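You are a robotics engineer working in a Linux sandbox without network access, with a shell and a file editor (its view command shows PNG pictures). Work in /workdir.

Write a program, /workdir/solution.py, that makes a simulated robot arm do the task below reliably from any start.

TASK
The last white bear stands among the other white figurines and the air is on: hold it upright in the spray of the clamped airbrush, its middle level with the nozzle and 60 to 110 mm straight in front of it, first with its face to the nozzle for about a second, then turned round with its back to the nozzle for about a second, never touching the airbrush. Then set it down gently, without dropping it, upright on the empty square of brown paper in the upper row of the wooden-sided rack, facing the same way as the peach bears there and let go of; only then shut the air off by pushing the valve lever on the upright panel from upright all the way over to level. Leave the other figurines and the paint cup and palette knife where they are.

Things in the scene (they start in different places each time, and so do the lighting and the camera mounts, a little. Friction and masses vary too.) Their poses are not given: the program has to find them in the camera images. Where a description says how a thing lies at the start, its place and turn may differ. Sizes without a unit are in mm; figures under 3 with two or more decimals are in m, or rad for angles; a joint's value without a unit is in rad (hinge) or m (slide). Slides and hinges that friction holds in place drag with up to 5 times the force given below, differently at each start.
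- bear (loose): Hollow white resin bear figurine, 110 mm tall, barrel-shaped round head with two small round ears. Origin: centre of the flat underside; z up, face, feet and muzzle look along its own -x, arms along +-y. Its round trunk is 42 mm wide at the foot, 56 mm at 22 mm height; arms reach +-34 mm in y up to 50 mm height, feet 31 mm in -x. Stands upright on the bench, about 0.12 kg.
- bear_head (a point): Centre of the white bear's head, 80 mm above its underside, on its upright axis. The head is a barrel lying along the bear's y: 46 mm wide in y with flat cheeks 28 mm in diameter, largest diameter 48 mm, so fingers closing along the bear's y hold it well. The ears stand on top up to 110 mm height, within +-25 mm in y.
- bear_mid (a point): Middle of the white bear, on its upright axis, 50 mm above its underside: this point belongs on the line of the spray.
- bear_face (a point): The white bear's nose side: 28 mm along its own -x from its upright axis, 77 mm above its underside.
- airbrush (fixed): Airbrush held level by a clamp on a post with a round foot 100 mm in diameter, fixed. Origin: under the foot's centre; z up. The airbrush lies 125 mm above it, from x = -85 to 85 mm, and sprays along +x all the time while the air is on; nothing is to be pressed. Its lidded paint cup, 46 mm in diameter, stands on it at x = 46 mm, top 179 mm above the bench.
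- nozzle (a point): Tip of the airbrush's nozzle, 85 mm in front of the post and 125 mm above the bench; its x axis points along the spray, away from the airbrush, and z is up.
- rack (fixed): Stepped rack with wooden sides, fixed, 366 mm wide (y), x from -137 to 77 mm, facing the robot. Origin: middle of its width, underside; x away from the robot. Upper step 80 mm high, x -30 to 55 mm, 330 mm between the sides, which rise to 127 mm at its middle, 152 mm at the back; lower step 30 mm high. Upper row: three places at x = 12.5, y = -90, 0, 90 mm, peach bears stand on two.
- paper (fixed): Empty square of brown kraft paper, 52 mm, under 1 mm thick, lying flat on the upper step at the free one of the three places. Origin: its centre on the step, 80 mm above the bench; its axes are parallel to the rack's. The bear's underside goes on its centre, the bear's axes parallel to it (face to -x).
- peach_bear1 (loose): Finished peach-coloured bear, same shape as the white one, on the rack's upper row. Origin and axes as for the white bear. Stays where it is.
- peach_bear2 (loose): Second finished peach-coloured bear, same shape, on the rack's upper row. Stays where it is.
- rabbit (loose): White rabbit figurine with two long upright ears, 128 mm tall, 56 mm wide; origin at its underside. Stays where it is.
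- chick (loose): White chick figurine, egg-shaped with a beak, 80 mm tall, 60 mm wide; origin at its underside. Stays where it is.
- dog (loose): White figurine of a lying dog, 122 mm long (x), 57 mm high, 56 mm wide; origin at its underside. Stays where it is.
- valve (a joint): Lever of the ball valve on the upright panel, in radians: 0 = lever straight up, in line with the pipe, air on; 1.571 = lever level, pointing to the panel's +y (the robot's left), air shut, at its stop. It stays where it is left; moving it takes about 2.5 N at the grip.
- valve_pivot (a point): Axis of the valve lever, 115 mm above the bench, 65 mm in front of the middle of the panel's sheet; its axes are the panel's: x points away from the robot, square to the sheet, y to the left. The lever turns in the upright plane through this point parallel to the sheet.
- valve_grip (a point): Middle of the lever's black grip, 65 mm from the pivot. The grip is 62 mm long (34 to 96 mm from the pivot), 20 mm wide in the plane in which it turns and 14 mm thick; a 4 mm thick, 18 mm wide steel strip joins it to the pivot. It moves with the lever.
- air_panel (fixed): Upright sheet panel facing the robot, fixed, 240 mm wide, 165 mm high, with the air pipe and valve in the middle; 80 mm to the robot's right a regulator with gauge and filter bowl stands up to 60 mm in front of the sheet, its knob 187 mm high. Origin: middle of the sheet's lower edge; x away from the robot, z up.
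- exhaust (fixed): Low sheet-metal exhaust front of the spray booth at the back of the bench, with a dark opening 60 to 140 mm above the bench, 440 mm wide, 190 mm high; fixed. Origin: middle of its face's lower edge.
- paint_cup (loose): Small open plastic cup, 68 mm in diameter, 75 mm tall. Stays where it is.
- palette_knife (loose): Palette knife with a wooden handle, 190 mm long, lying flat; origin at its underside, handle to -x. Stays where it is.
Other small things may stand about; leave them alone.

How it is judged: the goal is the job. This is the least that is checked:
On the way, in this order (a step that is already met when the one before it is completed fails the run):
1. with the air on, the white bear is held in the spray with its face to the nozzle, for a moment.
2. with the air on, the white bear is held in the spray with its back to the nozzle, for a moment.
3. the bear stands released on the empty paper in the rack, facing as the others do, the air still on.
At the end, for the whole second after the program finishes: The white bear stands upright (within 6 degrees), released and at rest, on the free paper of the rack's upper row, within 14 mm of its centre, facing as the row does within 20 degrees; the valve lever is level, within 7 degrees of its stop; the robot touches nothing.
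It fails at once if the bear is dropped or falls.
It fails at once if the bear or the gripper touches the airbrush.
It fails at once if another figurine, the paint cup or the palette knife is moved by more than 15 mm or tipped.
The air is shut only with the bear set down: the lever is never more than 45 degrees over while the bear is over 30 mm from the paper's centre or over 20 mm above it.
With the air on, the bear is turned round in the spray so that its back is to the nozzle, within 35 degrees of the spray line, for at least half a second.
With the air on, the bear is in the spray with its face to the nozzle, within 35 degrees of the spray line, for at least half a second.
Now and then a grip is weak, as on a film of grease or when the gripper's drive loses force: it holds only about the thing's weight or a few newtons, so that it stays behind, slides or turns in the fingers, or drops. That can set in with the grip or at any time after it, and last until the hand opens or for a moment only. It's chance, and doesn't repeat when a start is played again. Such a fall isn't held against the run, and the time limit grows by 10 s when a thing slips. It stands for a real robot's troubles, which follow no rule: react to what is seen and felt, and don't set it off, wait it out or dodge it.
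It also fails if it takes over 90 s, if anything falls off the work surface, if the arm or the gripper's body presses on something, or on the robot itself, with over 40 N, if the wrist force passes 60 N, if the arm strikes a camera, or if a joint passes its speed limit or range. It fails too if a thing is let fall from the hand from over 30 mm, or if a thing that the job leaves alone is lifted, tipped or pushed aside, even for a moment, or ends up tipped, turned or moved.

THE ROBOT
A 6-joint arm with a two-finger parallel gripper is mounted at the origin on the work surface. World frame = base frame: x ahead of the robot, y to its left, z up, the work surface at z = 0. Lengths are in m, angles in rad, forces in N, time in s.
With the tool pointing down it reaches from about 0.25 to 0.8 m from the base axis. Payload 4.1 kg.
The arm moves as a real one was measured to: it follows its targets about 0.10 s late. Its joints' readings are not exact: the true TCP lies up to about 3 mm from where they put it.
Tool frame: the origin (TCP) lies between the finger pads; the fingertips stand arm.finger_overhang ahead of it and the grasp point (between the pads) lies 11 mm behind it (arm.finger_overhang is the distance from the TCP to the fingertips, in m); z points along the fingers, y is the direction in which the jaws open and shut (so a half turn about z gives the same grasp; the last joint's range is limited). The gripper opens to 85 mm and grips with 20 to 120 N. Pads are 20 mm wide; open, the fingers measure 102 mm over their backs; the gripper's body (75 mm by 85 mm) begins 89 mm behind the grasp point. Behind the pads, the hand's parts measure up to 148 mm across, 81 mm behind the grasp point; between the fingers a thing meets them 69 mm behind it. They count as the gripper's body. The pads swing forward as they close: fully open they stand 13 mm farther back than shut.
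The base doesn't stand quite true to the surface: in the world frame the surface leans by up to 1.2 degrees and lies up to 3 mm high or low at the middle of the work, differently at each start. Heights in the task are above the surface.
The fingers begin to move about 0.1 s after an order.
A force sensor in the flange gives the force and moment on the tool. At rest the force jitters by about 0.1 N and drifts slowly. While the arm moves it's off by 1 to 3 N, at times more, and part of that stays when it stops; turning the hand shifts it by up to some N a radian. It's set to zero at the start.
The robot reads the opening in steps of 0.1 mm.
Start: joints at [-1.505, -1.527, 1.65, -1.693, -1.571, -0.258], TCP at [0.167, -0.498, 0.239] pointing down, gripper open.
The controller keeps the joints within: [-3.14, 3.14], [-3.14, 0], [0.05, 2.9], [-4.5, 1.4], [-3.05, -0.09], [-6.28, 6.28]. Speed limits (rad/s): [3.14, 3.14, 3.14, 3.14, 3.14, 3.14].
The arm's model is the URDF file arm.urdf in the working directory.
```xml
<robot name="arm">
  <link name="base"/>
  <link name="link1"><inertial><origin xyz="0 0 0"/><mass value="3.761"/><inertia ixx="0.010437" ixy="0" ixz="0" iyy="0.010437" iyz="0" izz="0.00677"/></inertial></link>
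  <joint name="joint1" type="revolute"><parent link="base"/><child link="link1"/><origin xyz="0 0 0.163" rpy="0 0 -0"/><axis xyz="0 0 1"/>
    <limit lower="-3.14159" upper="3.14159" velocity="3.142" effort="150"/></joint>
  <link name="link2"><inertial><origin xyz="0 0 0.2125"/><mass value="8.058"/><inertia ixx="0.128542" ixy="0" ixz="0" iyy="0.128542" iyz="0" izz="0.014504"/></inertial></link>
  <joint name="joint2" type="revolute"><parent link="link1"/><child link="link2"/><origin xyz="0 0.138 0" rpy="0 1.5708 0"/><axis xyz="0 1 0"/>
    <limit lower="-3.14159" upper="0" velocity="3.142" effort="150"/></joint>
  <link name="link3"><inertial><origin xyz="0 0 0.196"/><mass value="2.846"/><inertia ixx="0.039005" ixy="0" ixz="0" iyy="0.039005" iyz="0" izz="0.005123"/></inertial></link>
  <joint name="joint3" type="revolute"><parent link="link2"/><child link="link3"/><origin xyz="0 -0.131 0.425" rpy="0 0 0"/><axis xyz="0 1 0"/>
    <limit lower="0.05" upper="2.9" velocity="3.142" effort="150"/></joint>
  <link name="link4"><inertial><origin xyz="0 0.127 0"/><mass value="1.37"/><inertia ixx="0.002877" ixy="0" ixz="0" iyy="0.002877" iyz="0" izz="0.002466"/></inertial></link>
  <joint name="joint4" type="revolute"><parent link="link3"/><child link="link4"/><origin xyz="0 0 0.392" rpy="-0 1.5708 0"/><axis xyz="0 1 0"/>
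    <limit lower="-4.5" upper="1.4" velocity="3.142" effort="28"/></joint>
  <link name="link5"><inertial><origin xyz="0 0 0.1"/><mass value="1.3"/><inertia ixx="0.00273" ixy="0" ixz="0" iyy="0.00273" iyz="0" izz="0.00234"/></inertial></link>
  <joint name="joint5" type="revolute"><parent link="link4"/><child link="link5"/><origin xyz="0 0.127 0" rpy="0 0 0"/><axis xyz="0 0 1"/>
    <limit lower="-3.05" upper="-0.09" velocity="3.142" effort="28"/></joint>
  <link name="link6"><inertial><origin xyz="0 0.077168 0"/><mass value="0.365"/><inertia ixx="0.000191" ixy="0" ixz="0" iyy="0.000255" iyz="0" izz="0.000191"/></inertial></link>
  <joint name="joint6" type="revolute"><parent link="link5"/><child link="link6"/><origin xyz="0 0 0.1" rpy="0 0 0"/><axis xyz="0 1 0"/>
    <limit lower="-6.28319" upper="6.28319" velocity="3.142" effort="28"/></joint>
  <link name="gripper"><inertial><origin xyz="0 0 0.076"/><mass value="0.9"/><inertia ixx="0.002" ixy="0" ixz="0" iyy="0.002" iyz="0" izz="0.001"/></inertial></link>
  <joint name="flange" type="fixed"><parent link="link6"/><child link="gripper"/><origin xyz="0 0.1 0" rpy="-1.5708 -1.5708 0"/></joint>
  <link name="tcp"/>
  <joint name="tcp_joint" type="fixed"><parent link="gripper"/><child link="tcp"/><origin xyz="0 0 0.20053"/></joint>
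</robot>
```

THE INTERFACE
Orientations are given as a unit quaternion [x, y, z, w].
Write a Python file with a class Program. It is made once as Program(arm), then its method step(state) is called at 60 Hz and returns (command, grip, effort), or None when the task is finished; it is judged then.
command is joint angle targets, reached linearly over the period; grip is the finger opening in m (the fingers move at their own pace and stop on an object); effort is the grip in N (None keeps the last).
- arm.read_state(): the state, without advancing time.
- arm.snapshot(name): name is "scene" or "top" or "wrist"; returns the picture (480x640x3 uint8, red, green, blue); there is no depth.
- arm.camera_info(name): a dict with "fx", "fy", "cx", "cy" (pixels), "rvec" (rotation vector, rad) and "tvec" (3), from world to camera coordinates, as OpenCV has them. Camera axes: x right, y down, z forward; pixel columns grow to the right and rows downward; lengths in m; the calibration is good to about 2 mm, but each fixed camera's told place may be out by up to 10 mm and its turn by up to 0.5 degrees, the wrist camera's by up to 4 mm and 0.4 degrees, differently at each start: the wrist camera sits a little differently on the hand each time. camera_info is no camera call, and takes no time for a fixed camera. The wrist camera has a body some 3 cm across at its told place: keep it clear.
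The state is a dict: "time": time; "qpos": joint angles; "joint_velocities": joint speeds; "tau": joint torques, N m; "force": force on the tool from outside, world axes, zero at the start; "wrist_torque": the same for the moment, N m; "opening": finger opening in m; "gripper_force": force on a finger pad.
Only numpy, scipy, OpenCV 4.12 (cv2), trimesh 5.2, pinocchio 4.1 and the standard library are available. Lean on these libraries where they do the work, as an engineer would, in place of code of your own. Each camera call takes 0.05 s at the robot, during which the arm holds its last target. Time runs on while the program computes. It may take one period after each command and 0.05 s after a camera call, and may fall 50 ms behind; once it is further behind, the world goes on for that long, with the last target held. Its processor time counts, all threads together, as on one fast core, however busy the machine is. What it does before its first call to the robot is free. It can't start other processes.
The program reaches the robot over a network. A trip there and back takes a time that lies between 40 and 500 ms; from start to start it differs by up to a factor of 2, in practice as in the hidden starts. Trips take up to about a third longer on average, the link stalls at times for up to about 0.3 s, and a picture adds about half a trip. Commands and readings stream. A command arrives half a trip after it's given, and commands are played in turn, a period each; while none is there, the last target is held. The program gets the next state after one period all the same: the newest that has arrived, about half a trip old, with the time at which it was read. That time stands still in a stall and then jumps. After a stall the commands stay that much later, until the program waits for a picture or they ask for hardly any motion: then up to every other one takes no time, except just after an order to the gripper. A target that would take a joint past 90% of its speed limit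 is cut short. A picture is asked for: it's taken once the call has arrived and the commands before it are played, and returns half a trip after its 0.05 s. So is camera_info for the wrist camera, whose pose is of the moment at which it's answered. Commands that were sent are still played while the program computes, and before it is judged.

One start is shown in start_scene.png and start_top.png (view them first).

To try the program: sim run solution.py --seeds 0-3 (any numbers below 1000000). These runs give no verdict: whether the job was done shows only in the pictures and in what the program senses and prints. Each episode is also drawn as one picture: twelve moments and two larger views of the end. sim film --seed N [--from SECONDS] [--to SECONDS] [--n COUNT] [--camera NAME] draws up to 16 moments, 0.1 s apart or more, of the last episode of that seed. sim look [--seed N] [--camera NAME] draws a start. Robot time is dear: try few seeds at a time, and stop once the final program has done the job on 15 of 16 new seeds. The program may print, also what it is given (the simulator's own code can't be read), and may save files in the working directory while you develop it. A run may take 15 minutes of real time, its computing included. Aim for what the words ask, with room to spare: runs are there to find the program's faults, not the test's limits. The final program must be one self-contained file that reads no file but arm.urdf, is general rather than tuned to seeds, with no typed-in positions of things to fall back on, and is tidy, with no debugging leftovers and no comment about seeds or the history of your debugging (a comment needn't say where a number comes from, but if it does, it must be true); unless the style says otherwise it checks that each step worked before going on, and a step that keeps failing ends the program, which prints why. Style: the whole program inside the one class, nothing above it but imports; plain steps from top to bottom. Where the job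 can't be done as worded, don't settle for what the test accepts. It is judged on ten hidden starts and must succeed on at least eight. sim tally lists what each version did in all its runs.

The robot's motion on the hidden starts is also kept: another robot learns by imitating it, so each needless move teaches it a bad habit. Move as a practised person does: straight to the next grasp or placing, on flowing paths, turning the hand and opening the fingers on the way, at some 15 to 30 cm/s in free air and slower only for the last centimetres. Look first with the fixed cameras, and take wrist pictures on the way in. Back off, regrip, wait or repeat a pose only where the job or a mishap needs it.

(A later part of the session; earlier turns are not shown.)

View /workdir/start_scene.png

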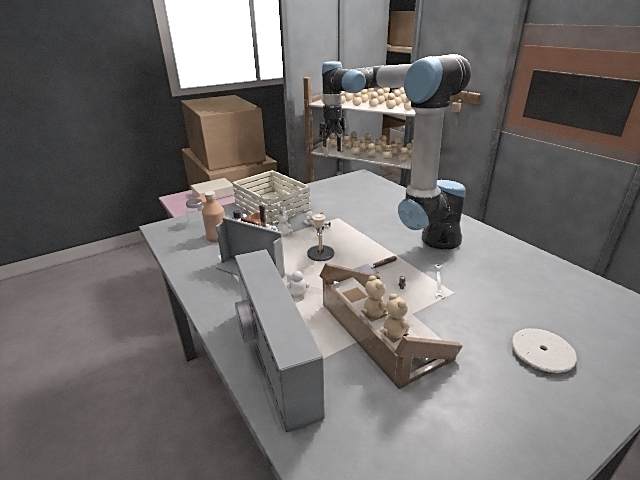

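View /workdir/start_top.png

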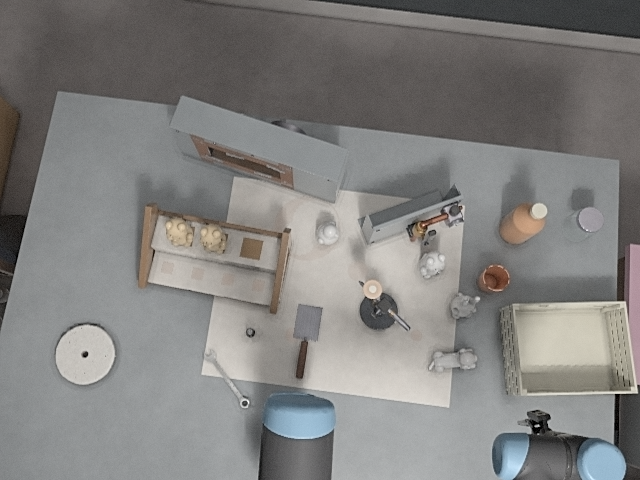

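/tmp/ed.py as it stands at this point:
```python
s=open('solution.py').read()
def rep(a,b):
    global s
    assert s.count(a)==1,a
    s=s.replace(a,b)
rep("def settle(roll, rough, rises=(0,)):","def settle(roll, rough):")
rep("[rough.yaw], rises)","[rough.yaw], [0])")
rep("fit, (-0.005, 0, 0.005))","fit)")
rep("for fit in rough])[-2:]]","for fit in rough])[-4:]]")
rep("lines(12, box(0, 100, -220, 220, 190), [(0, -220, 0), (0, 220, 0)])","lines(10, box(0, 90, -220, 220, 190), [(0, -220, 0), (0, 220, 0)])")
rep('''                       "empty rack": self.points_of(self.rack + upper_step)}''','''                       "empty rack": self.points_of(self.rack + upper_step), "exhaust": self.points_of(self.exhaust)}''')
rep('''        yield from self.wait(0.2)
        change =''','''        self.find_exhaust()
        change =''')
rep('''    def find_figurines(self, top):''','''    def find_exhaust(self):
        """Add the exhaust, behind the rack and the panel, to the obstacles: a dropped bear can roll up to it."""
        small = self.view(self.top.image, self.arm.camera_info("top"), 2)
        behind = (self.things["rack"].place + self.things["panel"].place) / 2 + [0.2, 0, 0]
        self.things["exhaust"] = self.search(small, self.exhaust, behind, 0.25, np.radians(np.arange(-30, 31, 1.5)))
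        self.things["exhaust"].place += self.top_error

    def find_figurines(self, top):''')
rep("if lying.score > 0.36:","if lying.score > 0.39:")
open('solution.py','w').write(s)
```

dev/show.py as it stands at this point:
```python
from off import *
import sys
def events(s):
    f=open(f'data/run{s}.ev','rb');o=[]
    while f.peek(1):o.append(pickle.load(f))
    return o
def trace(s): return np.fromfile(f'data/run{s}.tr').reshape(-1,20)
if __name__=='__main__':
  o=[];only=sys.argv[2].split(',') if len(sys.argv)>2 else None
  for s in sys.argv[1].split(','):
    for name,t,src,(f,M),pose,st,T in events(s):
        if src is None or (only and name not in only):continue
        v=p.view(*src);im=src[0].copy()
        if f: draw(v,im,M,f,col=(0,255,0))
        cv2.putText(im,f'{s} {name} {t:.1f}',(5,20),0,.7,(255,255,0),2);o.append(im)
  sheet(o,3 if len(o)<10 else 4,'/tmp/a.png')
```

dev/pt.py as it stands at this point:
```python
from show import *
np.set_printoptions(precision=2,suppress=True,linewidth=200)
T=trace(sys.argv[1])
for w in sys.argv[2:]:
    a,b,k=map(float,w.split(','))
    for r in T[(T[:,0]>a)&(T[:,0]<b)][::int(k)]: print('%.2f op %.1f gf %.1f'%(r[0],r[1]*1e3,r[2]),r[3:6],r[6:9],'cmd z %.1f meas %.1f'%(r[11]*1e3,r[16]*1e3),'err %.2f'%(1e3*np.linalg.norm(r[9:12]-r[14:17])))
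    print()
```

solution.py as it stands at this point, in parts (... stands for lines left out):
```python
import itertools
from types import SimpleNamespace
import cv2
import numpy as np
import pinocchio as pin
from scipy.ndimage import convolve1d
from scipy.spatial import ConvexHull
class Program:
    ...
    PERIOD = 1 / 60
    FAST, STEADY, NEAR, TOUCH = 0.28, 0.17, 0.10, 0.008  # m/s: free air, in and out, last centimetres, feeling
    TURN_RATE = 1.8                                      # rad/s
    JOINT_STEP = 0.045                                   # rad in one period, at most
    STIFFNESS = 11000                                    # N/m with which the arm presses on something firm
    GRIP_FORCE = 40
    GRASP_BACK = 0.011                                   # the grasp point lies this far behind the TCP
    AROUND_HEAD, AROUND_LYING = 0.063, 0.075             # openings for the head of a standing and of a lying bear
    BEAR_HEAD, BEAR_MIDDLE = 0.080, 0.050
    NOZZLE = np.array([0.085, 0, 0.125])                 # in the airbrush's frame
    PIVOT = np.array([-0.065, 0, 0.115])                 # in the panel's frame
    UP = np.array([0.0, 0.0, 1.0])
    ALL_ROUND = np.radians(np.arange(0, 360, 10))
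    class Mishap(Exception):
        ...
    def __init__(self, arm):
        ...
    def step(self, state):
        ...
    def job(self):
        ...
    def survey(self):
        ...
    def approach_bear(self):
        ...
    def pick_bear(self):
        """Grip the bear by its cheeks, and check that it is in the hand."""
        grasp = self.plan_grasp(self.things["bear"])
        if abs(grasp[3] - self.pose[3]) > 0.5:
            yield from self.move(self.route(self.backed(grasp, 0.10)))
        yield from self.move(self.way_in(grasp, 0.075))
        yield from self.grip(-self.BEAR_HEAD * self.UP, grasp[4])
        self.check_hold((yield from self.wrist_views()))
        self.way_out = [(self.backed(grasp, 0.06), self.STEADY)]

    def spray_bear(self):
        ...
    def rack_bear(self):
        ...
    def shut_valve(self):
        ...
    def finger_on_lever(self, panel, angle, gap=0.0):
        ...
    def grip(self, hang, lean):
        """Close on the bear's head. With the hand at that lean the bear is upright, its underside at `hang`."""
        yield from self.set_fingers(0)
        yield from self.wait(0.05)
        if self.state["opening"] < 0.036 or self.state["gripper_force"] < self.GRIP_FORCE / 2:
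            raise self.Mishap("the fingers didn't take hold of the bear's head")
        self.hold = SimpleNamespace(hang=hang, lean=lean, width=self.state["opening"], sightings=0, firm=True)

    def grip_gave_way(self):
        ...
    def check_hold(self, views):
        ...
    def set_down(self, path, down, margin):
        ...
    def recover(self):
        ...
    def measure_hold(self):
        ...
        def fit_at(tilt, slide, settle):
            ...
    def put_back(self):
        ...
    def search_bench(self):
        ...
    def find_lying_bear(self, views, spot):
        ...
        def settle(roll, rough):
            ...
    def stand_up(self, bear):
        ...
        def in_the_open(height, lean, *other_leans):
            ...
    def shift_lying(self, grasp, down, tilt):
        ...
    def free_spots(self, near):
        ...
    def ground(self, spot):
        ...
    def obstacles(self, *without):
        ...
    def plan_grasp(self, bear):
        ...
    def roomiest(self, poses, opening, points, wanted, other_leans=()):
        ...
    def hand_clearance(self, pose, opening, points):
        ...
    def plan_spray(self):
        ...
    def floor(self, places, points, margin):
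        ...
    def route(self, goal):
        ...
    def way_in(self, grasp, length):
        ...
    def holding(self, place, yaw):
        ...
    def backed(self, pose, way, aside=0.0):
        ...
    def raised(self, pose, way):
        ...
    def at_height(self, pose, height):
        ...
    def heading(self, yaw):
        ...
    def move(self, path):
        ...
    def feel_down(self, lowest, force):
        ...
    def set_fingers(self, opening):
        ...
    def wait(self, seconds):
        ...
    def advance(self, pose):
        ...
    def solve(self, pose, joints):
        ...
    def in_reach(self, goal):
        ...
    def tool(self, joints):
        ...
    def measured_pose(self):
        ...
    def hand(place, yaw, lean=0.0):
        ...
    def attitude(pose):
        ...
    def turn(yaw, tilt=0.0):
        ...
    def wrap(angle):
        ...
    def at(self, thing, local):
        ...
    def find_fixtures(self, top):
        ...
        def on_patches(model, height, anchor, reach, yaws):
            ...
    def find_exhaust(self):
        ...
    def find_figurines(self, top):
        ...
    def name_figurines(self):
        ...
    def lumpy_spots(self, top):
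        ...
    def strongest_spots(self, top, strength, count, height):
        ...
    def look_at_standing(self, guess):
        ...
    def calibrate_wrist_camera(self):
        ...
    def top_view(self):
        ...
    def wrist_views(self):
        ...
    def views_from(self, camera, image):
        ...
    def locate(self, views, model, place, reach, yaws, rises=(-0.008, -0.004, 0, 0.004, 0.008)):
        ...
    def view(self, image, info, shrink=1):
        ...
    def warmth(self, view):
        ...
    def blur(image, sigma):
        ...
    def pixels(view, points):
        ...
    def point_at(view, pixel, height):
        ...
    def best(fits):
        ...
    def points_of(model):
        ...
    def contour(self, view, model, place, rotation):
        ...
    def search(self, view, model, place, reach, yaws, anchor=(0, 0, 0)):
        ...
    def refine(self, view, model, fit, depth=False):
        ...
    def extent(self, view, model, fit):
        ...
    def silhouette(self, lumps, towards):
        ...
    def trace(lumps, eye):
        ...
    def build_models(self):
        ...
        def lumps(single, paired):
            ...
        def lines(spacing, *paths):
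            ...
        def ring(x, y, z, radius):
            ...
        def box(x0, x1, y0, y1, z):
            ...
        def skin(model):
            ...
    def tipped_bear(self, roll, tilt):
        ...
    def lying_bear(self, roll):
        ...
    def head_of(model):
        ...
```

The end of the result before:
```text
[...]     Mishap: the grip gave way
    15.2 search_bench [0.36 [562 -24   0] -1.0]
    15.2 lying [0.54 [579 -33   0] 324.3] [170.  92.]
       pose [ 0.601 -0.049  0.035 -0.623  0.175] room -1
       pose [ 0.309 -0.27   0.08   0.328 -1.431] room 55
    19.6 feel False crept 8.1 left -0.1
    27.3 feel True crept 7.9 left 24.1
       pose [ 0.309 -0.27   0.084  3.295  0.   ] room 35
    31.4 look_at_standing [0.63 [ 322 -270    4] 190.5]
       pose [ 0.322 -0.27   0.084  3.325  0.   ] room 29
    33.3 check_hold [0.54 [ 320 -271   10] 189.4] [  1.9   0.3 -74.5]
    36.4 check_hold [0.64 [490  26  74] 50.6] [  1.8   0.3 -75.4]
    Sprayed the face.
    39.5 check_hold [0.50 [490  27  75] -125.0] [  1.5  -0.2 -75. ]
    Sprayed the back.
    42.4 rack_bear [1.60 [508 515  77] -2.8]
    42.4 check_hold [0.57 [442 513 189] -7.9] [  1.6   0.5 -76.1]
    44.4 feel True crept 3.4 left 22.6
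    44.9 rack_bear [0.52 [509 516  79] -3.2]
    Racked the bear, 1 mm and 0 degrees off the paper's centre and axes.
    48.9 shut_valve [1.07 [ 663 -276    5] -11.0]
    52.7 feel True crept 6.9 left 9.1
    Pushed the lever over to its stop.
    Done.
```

```bash
cd /workdir; sed -n 166,205p solution.py; sed -n 246,400p solution.py; python3 - <<'E'
import ast,re
s=open('solution.py').read();t=ast.parse(s)
c=[n for n in t.body if isinstance(n,ast.ClassDef)][0]
print([type(n).__name__ for n in t.body])
for n in c.body:
    if isinstance(n,ast.FunctionDef) and not re.search(r'self\.'+n.name+r'\b',s):print('unused',n.name)
for a in set(re.findall(r'self\.(\w+)',s))|set(re.findall(r'\b[A-Z_]{2,}\b',s)):
    if len(re.findall(r'\b'+a+r'\b',s))<2:print('once',a)
print(len(s.splitlines()),max(map(len,s.splitlines())))
E
```

```text
        print(f"Racked the bear, {miss * 1000:.0f} mm and {skew:.0f} degrees off the paper's centre and axes.")

    def shut_valve(self):
        """Sweep the lever over with the closed fingertips until its stop is felt where level should be."""
        for _ in range(3):
            panel, start = self.things["panel"], self.pose
            over_lever = self.hand(self.at(panel, self.PIVOT + [-0.035, -0.03, 0.145]), self.heading(panel.yaw))
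            for _ in self.move(self.route(over_lever)):
                if np.linalg.norm(self.pose[:2] - start[:2]) > 0.12:
                    self.opening = 0
                yield
            views = yield from self.wrist_views()
            yaws = panel.yaw + np.radians([-3, 0, 3])
            panel = self.locate(views, self.panel_top, panel.place, 0.025, yaws, np.linspace(-0.01, 0.01, 9))
            if panel.score < 0.55:
                continue
            beside = self.finger_on_lever(panel, 0, gap=0.012)
            sweep = [(self.finger_on_lever(panel, angle), 0.08) for angle in np.radians(np.linspace(0, 87, 18))]
            yield from self.move([(self.raised(beside, 0.025), self.STEADY), (beside, self.NEAR)] + sweep)
            level = self.finger_on_lever(panel, np.pi / 2)[2]
            stopped = yield from self.feel_down(level - 0.012, 6)
            if stopped and self.pose[2] > level + 0.001:
                stopped = yield from self.feel_down(level - 0.012, 6)
            short = self.pose[2] - level
            yield from self.move([(self.raised(self.pose, 0.05), self.STEADY)])
            if stopped and short < 0.004:
                print("Pushed the lever over to its stop.")
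                return
        raise RuntimeError("the valve lever couldn't be found or brought to its stop")

    def finger_on_lever(self, panel, angle, gap=0.0):
        """The hand pose whose leading fingertip edge meets the lever's grip at an angle, or stands off by a gap."""
        along, across = np.array([0, np.sin(angle), np.cos(angle)]), np.array([0, np.cos(angle), -np.sin(angle)])
        edge = self.PIVOT + 0.078 * along - (0.010 + gap) * across
        grasp_point = edge + [0, -0.008, self.GRASP_BACK + self.arm.finger_overhang]
        return self.hand(self.at(panel, grasp_point), self.heading(panel.yaw))

    # ---------------------------------------------------------------- holding the bear

    def grip(self, hang, lean):
        self.way_out = [(self.backed(self.pose, 0.075), self.STEADY)]

    # ---------------------------------------------------------------- after a mishap

    def recover(self):
        """End up with the bear firmly in the hand, or with the hand open over the standing bear."""
        yield from self.wait(0.3)
        if self.hold:
            slide = yield from self.measure_hold()
            if slide < 0.015 and self.state["gripper_force"] > self.GRIP_FORCE / 2:
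                self.hold.firm, self.hold.width = True, self.state["opening"]
                return
            yield from self.put_back()
        yield from self.set_fingers(max(self.AROUND_HEAD, self.opening))
        last = self.things["bear"]
        bear = None
        if np.linalg.norm(self.pose[:2] - last.place[:2]) < 0.12:
            self.way_out = [(self.backed(self.pose, 0.07), self.STEADY)] if self.pose[2] < last.place[2] + 0.13 else []
            bear = yield from self.look_at_standing(last)
        self.things["bear"] = bear or (yield from self.search_bench())

    def measure_hold(self):
        """Find how the bear hangs after sliding or swinging in the fingers; return how far it has slid."""
        views = yield from self.wrist_views()
        pose = self.measured_pose()

        def fit_at(tilt, slide, settle):
            model = self.tipped_bear(0, tilt)
            where = pose[:3] - slide * self.UP - self.head_of(model), 0.015, [pose[3]]
            fit = self.locate(views, model, *where) if settle else self.search(views[0], model, *where)
            fit.tilt, fit.slide, fit.head = tilt, slide, self.at(fit, self.head_of(model))
            return fit

        trials = itertools.product(np.radians(np.arange(-24, 25, 6)), np.arange(0, 0.041, 0.008))
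        rough = sorted((fit_at(*trial, False) for trial in trials), key=lambda fit: -fit.score)
        fit = self.best(fit_at(fit.tilt, fit.slide, True) for fit in rough[:4])
        if fit.score < 0.33:
            return np.inf
        head = (fit.head - pose[:3]) @ self.turn(pose[3], fit.tilt)
        self.hold.hang, self.hold.lean, self.hold.sightings = head - self.head_of(self.bear), pose[4] - fit.tilt, 1
        return np.linalg.norm(head)

    def put_back(self):
        """Stand a poorly held bear where it was picked up, for a fresh grip."""
        bear = self.things["bear"]
        down = self.holding(bear.place, self.heading(bear.yaw))
        self.way_out = []
        if np.linalg.norm(self.pose[:3] - down[:3]) > 0.08:
            path = self.route(self.backed(down, 0.06))
        else:
            path = []
        yield from self.set_down(path, down, min(0.012, max(self.pose[2] - down[2], 0)))

    def search_bench(self):
        """Clear the top camera's view, look wherever its picture has changed, and stand the bear up if it lies."""
        lost = self.pose[:2]
        self.way_out = [(self.at_height(self.pose, max(0.26, self.pose[2])), self.STEADY)]
        yield from self.move(self.route(self.parked))
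        self.find_exhaust()
        change = self.blur(np.minimum(abs(self.blur(self.top_view().grey - self.top.grey, 1)), 15), 7)
        spots = [spot + self.top_error for spot in self.strongest_spots(self.top, change - 2, 3, 0.03)]
        for spot in sorted(spots, key=lambda spot: np.linalg.norm(spot[:2] - lost)):
            spot[2] = self.ground(spot)
            yield from self.move(self.route(self.backed(self.hand(spot, self.heading(0)), 0.24, 0.04)))
            views = yield from self.wrist_views()
            standing = self.locate(views, self.bear, spot, 0.06, self.ALL_ROUND, [0])
            lying = self.find_lying_bear(views, spot)
            if standing.score > max(lying.score, 0.4):
                return (yield from self.look_at_standing(standing)) or standing
            if lying.score > 0.38:
                self.things["bear"] = yield from self.stand_up(lying)
                bear = yield from self.look_at_standing(self.things["bear"])
                if not bear:
                    raise self.Mishap("the bear didn't stay on its feet")
                return bear
        raise RuntimeError("the dropped bear can't be found")

    def find_lying_bear(self, views, spot):
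        """The best fit of a bear that lies near a spot, rolled any way; its yaw points from feet to head."""
        rolls = self.ALL_ROUND[::3]
        others = np.array([self.things[name].place for name in self.figurines if name != "bear"])

        def settle(roll, rough):
            model, tilt = self.lying_bear(roll)
            fit = self.locate(views, model, rough.place, 0.008, [rough.yaw], [0])
            fit.roll, fit.tilt, fit.head = roll, tilt, self.at(fit, self.head_of(model))
            if np.linalg.norm(self.at(fit, model[:2, None, :3])[..., :2] - others[:, :2], axis=2).min() < 0.03:
                fit.score = 0
            return fit

        models, fits = [self.lying_bear(roll)[0] for roll in rolls], []
        for yaws in np.split(self.ALL_ROUND, 9):
            rough = [self.search(views[0], model, spot, 0.07, yaws) for model in models]
            fits += [settle(rolls[i], rough[i]) for i in np.argsort([fit.score for fit in rough])[-4:]]
        fits.sort(key=lambda fit: -fit.score)
        fit = self.best(settle(roll, fit) for fit in fits[:2] for roll in rolls)
        return self.best(settle(fit.roll + more, fit) for more in np.radians([-10, 0, 10]))

    def stand_up(self, bear):
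        """Take a lying bear by the head with the hand leaning one way, and set it down leaning the other.

        Where the hand has no room to lean, the bear is first laid in the open.
        """
        points, spots = self.obstacles(), self.free_spots(bear.place)

        def in_the_open(height, lean, *other_leans):
            poses = [self.hand(spot + height * self.UP, self.heading(np.arctan2(spot[1], spot[0]) + swing), lean)
                     for spot in spots for swing in np.radians([0, 30, -30, 60, -60, 90, -90]) + np.pi * (lean > 0)]
            return self.roomiest(poses, self.AROUND_LYING, points, 0.025, other_leans)

        leans = np.radians([40, 50, 30, 20, 10, 0, -12, -24])
        grasps = [self.hand(bear.head + 0.003 * self.UP, self.heading(bear.yaw), lean) for lean in leans]
        grasp = self.roomiest(grasps, self.AROUND_LYING, points, 0.008)
        if grasp[4] <= 0:
            cramped, grasp = grasp, in_the_open(grasp[2] - bear.place[2], leans[0], grasp[4])
            yield from self.shift_lying(cramped, self.hand(grasp[:3], grasp[3], cramped[4]), bear.tilt)
        down = in_the_open(self.BEAR_HEAD, grasp[4] - bear.tilt)
        yield from self.shift_lying(grasp, down, bear.tilt)
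        self.way_out.append((self.at_height(self.backed(down, 0.075), 0.26), self.FAST))
        return SimpleNamespace(place=self.pose[:3] - self.BEAR_HEAD * self.UP, yaw=down[3] + bear.roll)

    def shift_lying(self, grasp, down, tilt):
        """Grip a lying bear's head, leaving room under the fingers for their swing, and put it down elsewhere."""
        self.opening = self.AROUND_LYING
        yield from self.move(self.way_out + self.way_in(grasp, 0.16))
        yield from self.feel_down(grasp[2] - 0.008, 4)
        yield from self.move([(self.raised(self.pose, 0.008), self.NEAR)])
        yield from self.grip(-self.BEAR_HEAD * self.UP, grasp[4] - tilt)
        lifted = self.backed(self.raised(grasp, 0.03), 0.06)
        path = [(lifted, self.STEADY), (self.at_height(lifted, 0.3), self.FAST),
                (self.at_height(down, 0.3), self.FAST), (self.raised(down, 0.05), self.STEADY)]
        yield from self.set_down(path, down, 0.012)

    def free_spots(self, near):
        """Bare places on the bench round the airbrush, the nearest first."""
        around = np.arange(-0.2, 0.21, 0.04)
        spots = self.things["airbrush"].place + np.array(list(itertools.product(around, around, [0])))
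        spots = spots[np.linalg.norm(spots[:, None, :2] - self.obstacles()[:, :2], axis=2).min(1) > 0.075]
        edgy = cv2.morphologyEx(self.blur(self.top.grey, 1), cv2.MORPH_GRADIENT, np.ones((3, 3)))
        edgy = cv2.dilate(edgy, cv2.getStructuringElement(cv2.MORPH_ELLIPSE, (41, 41)))
        columns, rows = np.round(self.pixels(self.top, spots - self.top_error)).astype(int).T
        spots = spots[(edgy[rows.clip(0, 479), columns.clip(0, 639)] < 20) & (np.hypot(*spots.T[:2]) > 0.4)]
        return sorted(spots, key=lambda spot: np.linalg.norm(spot - near))[:12] + [self.first_place]

    def ground(self, spot):
        """Height of the bench or of the rack's step at a spot."""
        rack = self.things["rack"]
        x, y, _ = (spot - rack.place) @ self.turn(rack.yaw)
        return 0.0 if abs(y) > 0.175 or not -0.117 < x < 0.06 else 0.03 if x < -0.03 else 0.08

    # ---------------------------------------------------------------- planning

    def obstacles(self, *without):
        """Points on the things that stand up from the bench."""
        return np.vstack([self.at(thing, self.solids[name]) for name, thing in self.things.items()
['Import', 'ImportFrom', 'Import', 'Import', 'Import', 'ImportFrom', 'ImportFrom', 'ClassDef']
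unused __init__
unused step
once BORDER_CONSTANT
once MORPH_ELLIPSE
once INTER_LINEAR
once CC_STAT_AREA
once TCP
once MORPH_GRADIENT
once INTER_AREA
963 124
```

```bash
cd /workdir; cat > /tmp/ed.py <<'E'
s=open('solution.py').read()
def rep(a,b):
    global s
    assert s.count(a)==1,a
    s=s.replace(a,b)
rep("self.grip(-self.BEAR_HEAD * self.UP, grasp[4])","self.grip(grasp[4])")
rep("self.grip(-self.BEAR_HEAD * self.UP, grasp[4] - tilt)","self.grip(grasp[4] - tilt)")
rep('''    def grip(self, hang, lean):
        """Close on the bear's head. With the hand at that lean the bear is upright, its underside at `hang`."""''','''    def grip(self, lean):
        """Close on the bear's head. With the hand at that lean the bear is upright, its underside at `hang` from it."""''')
rep('''        self.hold = SimpleNamespace(hang=hang, lean=lean, width=self.state["opening"], sightings=0, firm=True)''',
'''        hang = -self.BEAR_HEAD * self.UP
        self.hold = SimpleNamespace(hang=hang, lean=lean, width=self.state["opening"], sightings=0, firm=True)''')
rep('''        if np.linalg.norm(self.pose[:3] - down[:3]) > 0.08:
            path = self.route(self.backed(down, 0.06))
        else:
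            path = []
''','''        path = self.route(self.backed(down, 0.06)) if np.linalg.norm(self.pose[:3] - down[:3]) > 0.08 else []
''')
open('solution.py','w').write(s)
E
python3 /tmp/ed.py; sim run solution.py --seeds 100-103 | tee -a data/final.txt
```

```text
seed 100: ran (26.52 s, 1.4 s of it while the program computed)
  peaks (forces smoothed over 0.04 s; joint_speed as a share of its limit): {'wrist_N': 22.06, 'joint_speed': 0.6}
  printed:
    Sprayed the face.
    Sprayed the back.
    Racked the bear, 1 mm and 1 degrees off the paper's centre and axes.
    Pushed the lever over to its stop.
    Done.
seed 101: ran (26.18 s, 1.39 s of it while the program computed)
  peaks (forces smoothed over 0.04 s; joint_speed as a share of its limit): {'wrist_N': 21.62, 'joint_speed': 0.57}
  printed:
    Sprayed the face.
    Sprayed the back.
    Racked the bear, 0 mm and 0 degrees off the paper's centre and axes.
    Pushed the lever over to its stop.
    Done.
seed 102: ran (26.16 s, 0.79 s of it while the program computed)
  peaks (forces smoothed over 0.04 s; joint_speed as a share of its limit): {'wrist_N': 24.97, 'joint_speed': 0.57}
  printed:
    Sprayed the face.
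    Sprayed the back.
    Racked the bear, 0 mm and 1 degrees off the paper's centre and axes.
    Pushed the lever over to its stop.
    Done.
seed 103: ran (26.83 s, 1.03 s of it while the program computed)
  peaks (forces smoothed over 0.04 s; joint_speed as a share of its limit): {'wrist_N': 27.67, 'joint_speed': 0.68}
  printed:
    Sprayed the face.
    Sprayed the back.
    Racked the bear, 2 mm and 2 degrees off the paper's centre and axes.
    Pushed the lever over to its stop.
    Done.
seed 100 drawn, picture: /workdir/pics/film_75_100.png
seed 101 drawn, picture: /workdir/pics/film_75_101.png
seed 102 drawn, picture: /workdir/pics/film_75_102.png
seed 103 drawn, picture: /workdir/pics/film_75_103.png
4 run
```

View /workdir/pics/film_75_100.png

View /workdir/pics/film_75_103.png

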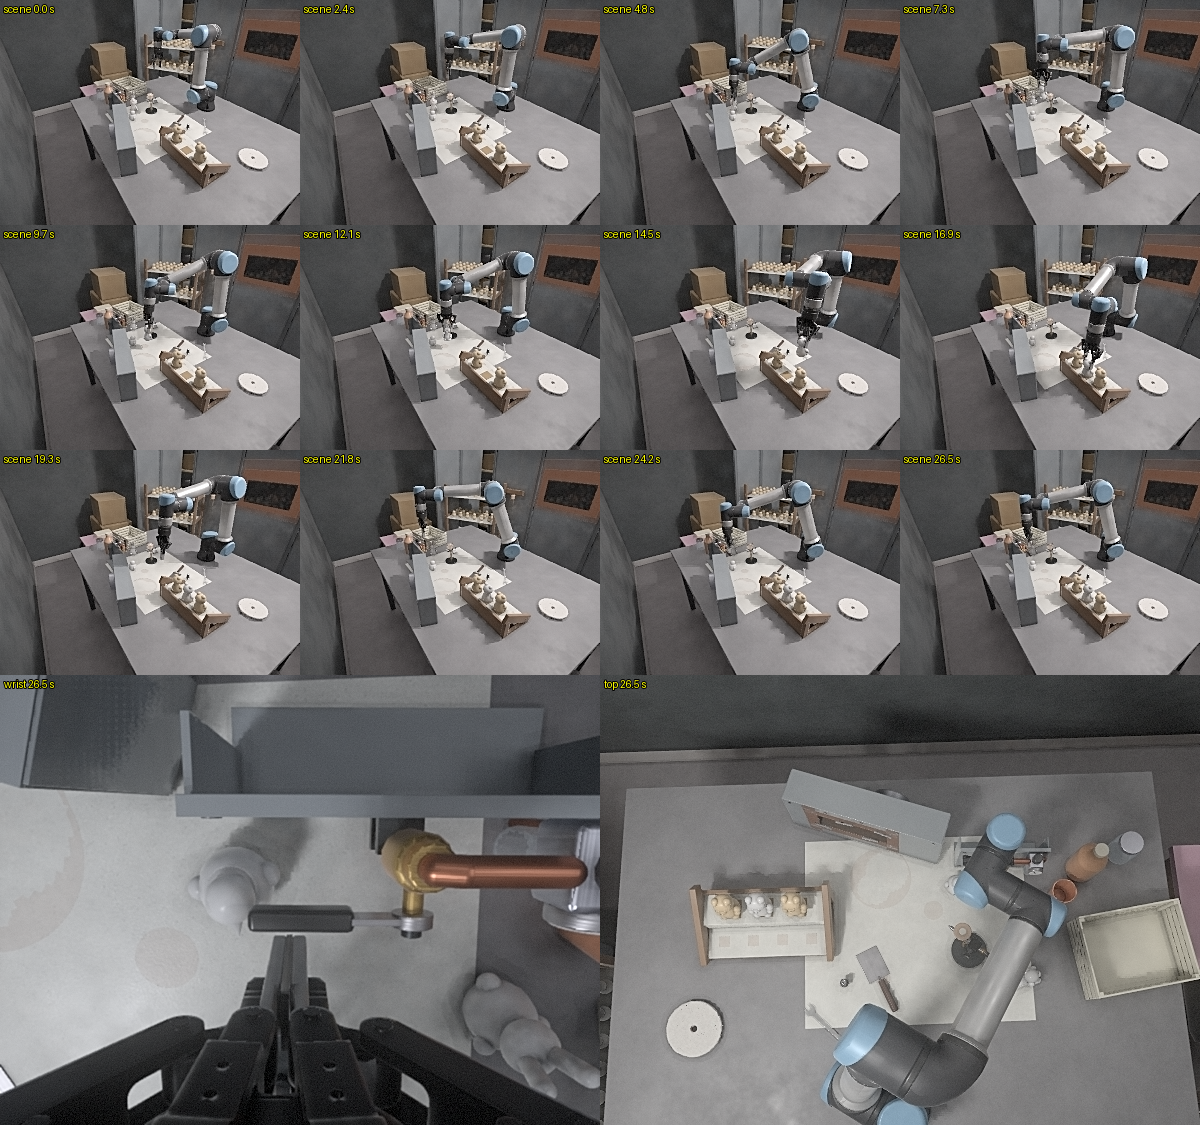

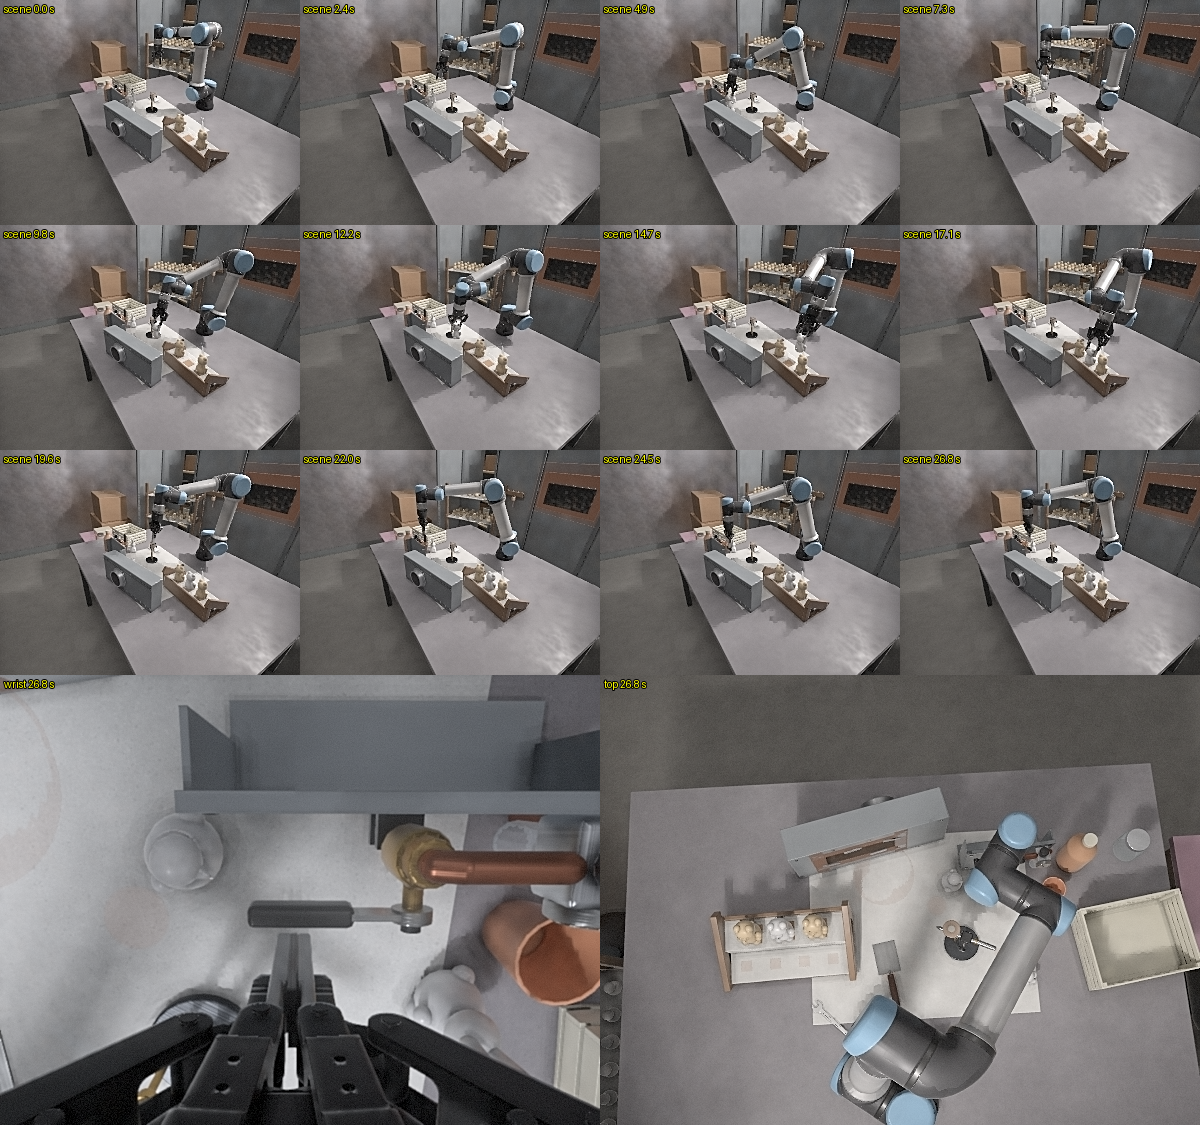

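```bash
cd /workdir/dev; python3 - <<'E'
from show import *
for s in (1,5,28,46,40,2,16):
    T=trace(s);F=np.linalg.norm(T[:,3:6],axis=1);E=events(s)
    tv=[e[1] for e in E if e[0]=='shut_valve'][0];tr=[e[1] for e in E if e[0]=='rack_bear']
    f=lambda a,b:'%.0f@%.1f'%(F[(T[:,0]>a)&(T[:,0]<b)].max(),T[(T[:,0]>a)&(T[:,0]<b)][F[(T[:,0]>a)&(T[:,0]<b)].argmax(),0])
    print(s,'before',f(0,tr[0]),'rack',f(tr[0],tv),'valve',f(tv,99))
E
```

```bash
cd /workdir; sim run solution.py --seeds 104-107 | tee -a data/final.txt
```

```text
1 before 27@10.5 rack 9@22.7 valve 16@30.7
5 before 22@4.8 rack 9@58.1 valve 19@65.9
28 before 17@5.1 rack 8@17.4 valve 21@24.8
46 before 18@4.5 rack 9@17.7 valve 17@25.8
40 before 32@4.8 rack 7@44.5 valve 20@52.8
Traceback (most recent call last):
  File "<stdin>", line 4, in <module>
IndexError: list index out of range
```

```text
seed 104: ran (27.27 s, 1.16 s of it while the program computed)
  peaks (forces smoothed over 0.04 s; joint_speed as a share of its limit): {'wrist_N': 23.57, 'joint_speed': 0.57}
  printed:
    Mishap: the grip gave way
    Sprayed the face.
    Sprayed the back.
    Racked the bear, 0 mm and 1 degrees off the paper's centre and axes.
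    Pushed the lever over to its stop.
    Done.
seed 105: ran (26.08 s, 1.28 s of it while the program computed)
  peaks (forces smoothed over 0.04 s; joint_speed as a share of its limit): {'wrist_N': 23.55, 'joint_speed': 0.57}
  printed:
    Sprayed the face.
    Sprayed the back.
    Racked the bear, 0 mm and 1 degrees off the paper's centre and axes.
    Pushed the lever over to its stop.
    Done.
seed 106: ran (25.43 s, 0.7 s of it while the program computed)
  peaks (forces smoothed over 0.04 s; joint_speed as a share of its limit): {'wrist_N': 14.95, 'joint_speed': 0.57}
  printed:
    Sprayed the face.
    Sprayed the back.
    Racked the bear, 2 mm and 0 degrees off the paper's centre and axes.
    Pushed the lever over to its stop.
    Done.
seed 107: ran (25.12 s, 1.59 s of it while the program computed)
  peaks (forces smoothed over 0.04 s; joint_speed as a share of its limit): {'wrist_N': 19.03, 'joint_speed': 0.57}
  printed:
    Sprayed the face.
    Sprayed the back.
    Racked the bear, 0 mm and 2 degrees off the paper's centre and axes.
    Pushed the lever over to its stop.
    Done.
seed 104 drawn, picture: /workdir/pics/film_79_104.png
seed 105 drawn, picture: /workdir/pics/film_79_105.png
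seed 106 drawn, picture: /workdir/pics/film_79_106.png
seed 107 drawn, picture: /workdir/pics/film_79_107.png
4 run
```

```bash
cd /workdir/dev; python3 pt.py 40 4.5,5.5,2; python3 pt.py 1 10.2,11.2,3
```

View /workdir/pics/film_79_104.png

```text
4.52 op 63.0 gf 0.0 [-0.33 -0.45  0.18] [ 0.01 -0.    0.01] cmd z 80.0 meas 82.9 err 2.88
4.55 op 63.0 gf 0.0 [-0.31 -0.42  0.27] [ 0.01 -0.01  0.01] cmd z 80.0 meas 81.7 err 1.74
4.58 op 63.0 gf 0.0 [-0.01 -0.7   0.1 ] [0.02 0.   0.01] cmd z 80.0 meas 80.9 err 0.92
4.62 op 63.0 gf 0.0 [ 0.08 -0.64  0.2 ] [ 0.01  0.   -0.  ] cmd z 80.0 meas 80.3 err 0.36
4.65 op 63.0 gf 0.0 [-0.11 -0.82  0.22] [0.01 0.01 0.02] cmd z 80.0 meas 80.2 err 0.20
4.67 op 63.0 gf 0.0 [-0.02 -0.62  0.23] [0.02 0.   0.01] cmd z 80.0 meas 80.1 err 0.10
4.72 op 59.4 gf 0.0 [-0.01 -0.54  0.  ] [ 0.   -0.    0.01] cmd z 80.0 meas 80.0 err 0.04
4.75 op 54.6 gf 0.0 [ 0.09 -0.47  0.18] [-0.    0.    0.01] cmd z 80.0 meas 80.0 err 0.03
4.78 op 49.6 gf 0.5 [-2.05 -3.59  0.98] [-0.66  0.39  0.01] cmd z 80.0 meas 80.0 err 0.02
4.82 op 44.9 gf 29.9 [-2.84  3.91 31.42] [1.19 1.1  0.  ] cmd z 80.0 meas 80.1 err 0.09
4.85 op 44.3 gf 43.9 [0.3  0.1  3.68] [ 0.05 -0.15 -0.  ] cmd z 80.0 meas 80.5 err 0.63
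4.89 op 44.3 gf 44.1 [0.85 0.1  5.4 ] [-0.04 -0.2   0.01] cmd z 80.0 meas 80.5 err 0.61
4.92 op 44.3 gf 44.1 [ 0.42 -0.1   5.22] [-0.04 -0.18 -0.  ] cmd z 80.0 meas 80.4 err 0.60
5.22 op 44.3 gf 44.1 [ 0.59 -0.28  5.62] [-0.04 -0.19  0.01] cmd z 80.0 meas 80.5 err 0.60
5.27 op 44.3 gf 44.1 [0.54 0.21 5.38] [-0.03 -0.19  0.  ] cmd z 80.2 meas 80.5 err 0.52
5.31 op 44.3 gf 44.1 [0.51 0.14 5.3 ] [-0.04 -0.19  0.01] cmd z 80.6 meas 80.5 err 0.43
5.33 op 44.3 gf 44.1 [0.45 0.39 5.3 ] [-0.05 -0.19  0.  ] cmd z 81.5 meas 80.5 err 1.09
5.37 op 44.3 gf 44.0 [ 0.43 -0.3   4.72] [-0.11 -0.21  0.  ] cmd z 83.1 meas 80.5 err 2.62
5.41 op 44.3 gf 43.7 [ 0.53 -0.15  0.98] [-0.11 -0.13 -0.  ] cmd z 85.5 meas 80.5 err 4.95
5.43 op 44.3 gf 43.4 [-0.13  0.12 -1.31] [-0.01  0.01 -0.01] cmd z 88.7 meas 80.6 err 8.12
5.47 op 44.3 gf 43.4 [ 0.01 -0.15 -2.  ] [ 0.01 -0.01  0.  ] cmd z 92.8 meas 81.1 err 11.67

10.22 op 63.0 gf 0.0 [-0.44  6.12  0.23] [-0.2   0.26  0.11] cmd z 80.0 meas 81.9 err 1.91
10.27 op 63.0 gf 0.0 [-0.34  6.11  0.48] [-0.22  0.26  0.1 ] cmd z 80.0 meas 80.8 err 0.85
10.32 op 63.0 gf 0.0 [-0.48  6.06  0.77] [-0.21  0.25  0.11] cmd z 80.0 meas 80.2 err 0.27
10.38 op 63.0 gf 0.0 [-0.59  6.38  0.87] [-0.19  0.24  0.11] cmd z 80.0 meas 80.0 err 0.07
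10.43 op 59.4 gf 0.0 [-0.56  6.39  1.01] [-0.21  0.25  0.11] cmd z 80.0 meas 80.0 err 0.02
10.47 op 53.4 gf 0.0 [-0.62  6.2   0.74] [-0.21  0.25  0.11] cmd z 80.0 meas 80.0 err 0.02
10.53 op 44.9 gf 26.4 [-4.06  7.87 25.83] [1.58 0.56 0.4 ] cmd z 80.0 meas 80.1 err 0.09
10.57 op 44.1 gf 42.8 [-0.52  6.05  4.17] [-0.13 -0.04  0.08] cmd z 80.0 meas 80.4 err 0.50
10.62 op 44.1 gf 42.9 [-0.47  6.12  4.37] [-0.1  -0.    0.09] cmd z 80.0 meas 80.4 err 0.49
10.85 op 44.1 gf 42.9 [-0.53  6.21  4.34] [-0.1  -0.02  0.08] cmd z 80.1 meas 80.4 err 0.45
10.91 op 44.1 gf 42.9 [-0.23  6.12  4.34] [-0.1  -0.02  0.06] cmd z 80.6 meas 80.4 err 0.39
10.96 op 44.1 gf 42.8 [0.05 6.32 3.66] [-0.2  -0.06  0.06] cmd z 82.1 meas 80.4 err 1.82
11.01 op 44.1 gf 42.4 [-0.72  6.15 -0.24] [-0.26  0.24  0.09] cmd z 85.3 meas 80.5 err 5.00
11.06 op 44.1 gf 42.4 [-0.88  6.64 -1.39] [-0.25  0.34  0.12] cmd z 90.4 meas 80.9 err 9.70
11.10 op 44.1 gf 42.4 [-0.76  6.46 -1.33] [-0.27  0.33  0.11] cmd z 97.2 meas 82.1 err 15.36
11.15 op 44.1 gf 42.4 [-0.25  6.21 -2.32] [-0.27  0.33  0.1 ] cmd z 105.0 meas 84.8 err 20.65
```

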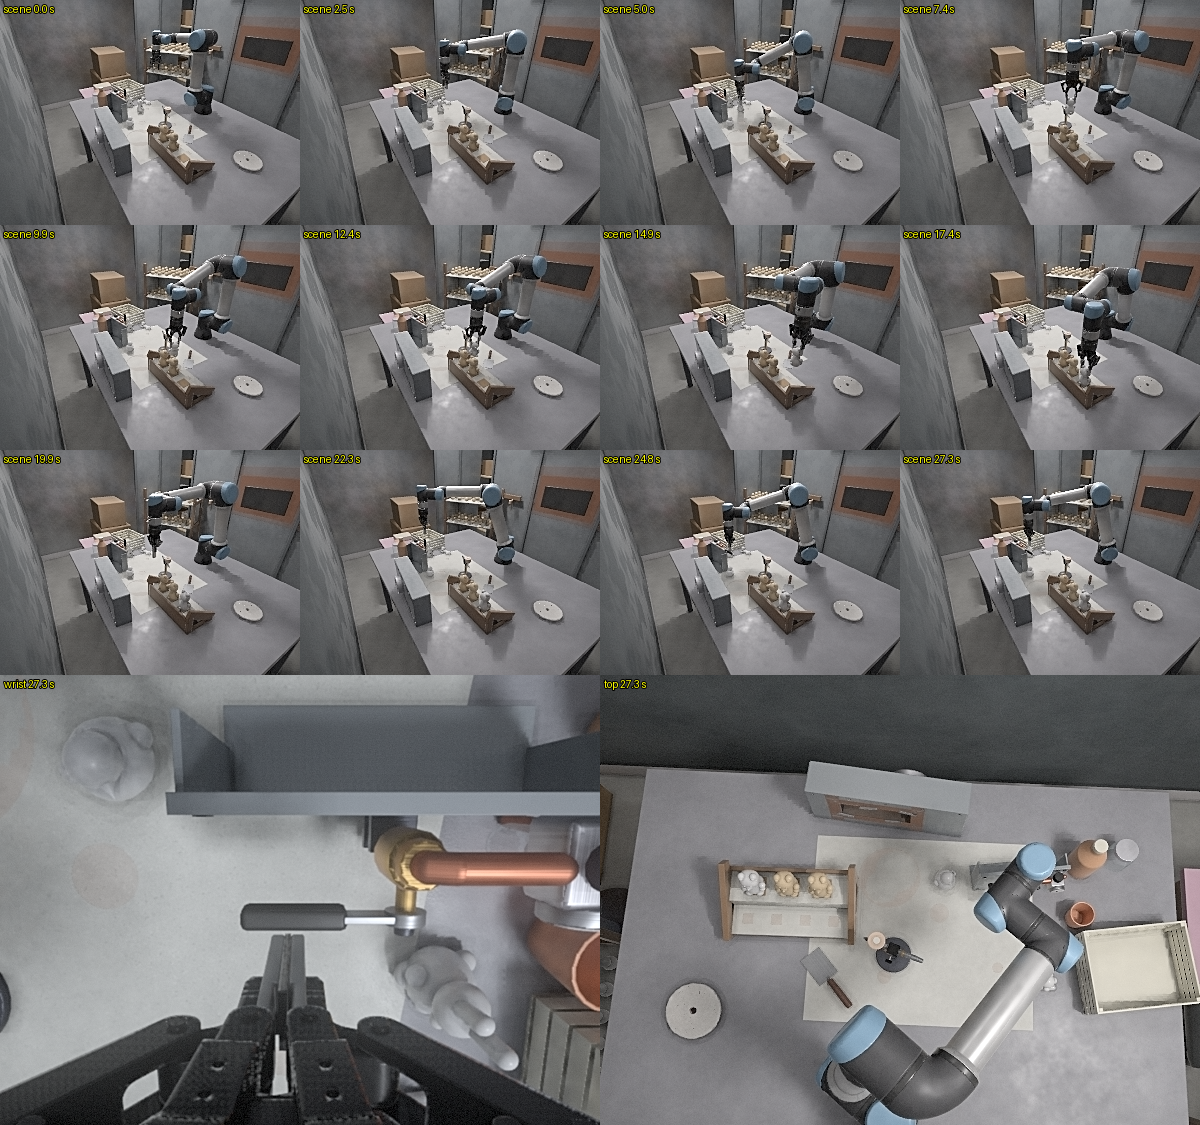

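```bash
cd /workdir; sim film --seed 104 --from 6 --to 13.5 --n 16 --camera wrist
```

```text
picture: /workdir/pics/part_4_104.png
```

View /workdir/pics/part_4_104.png

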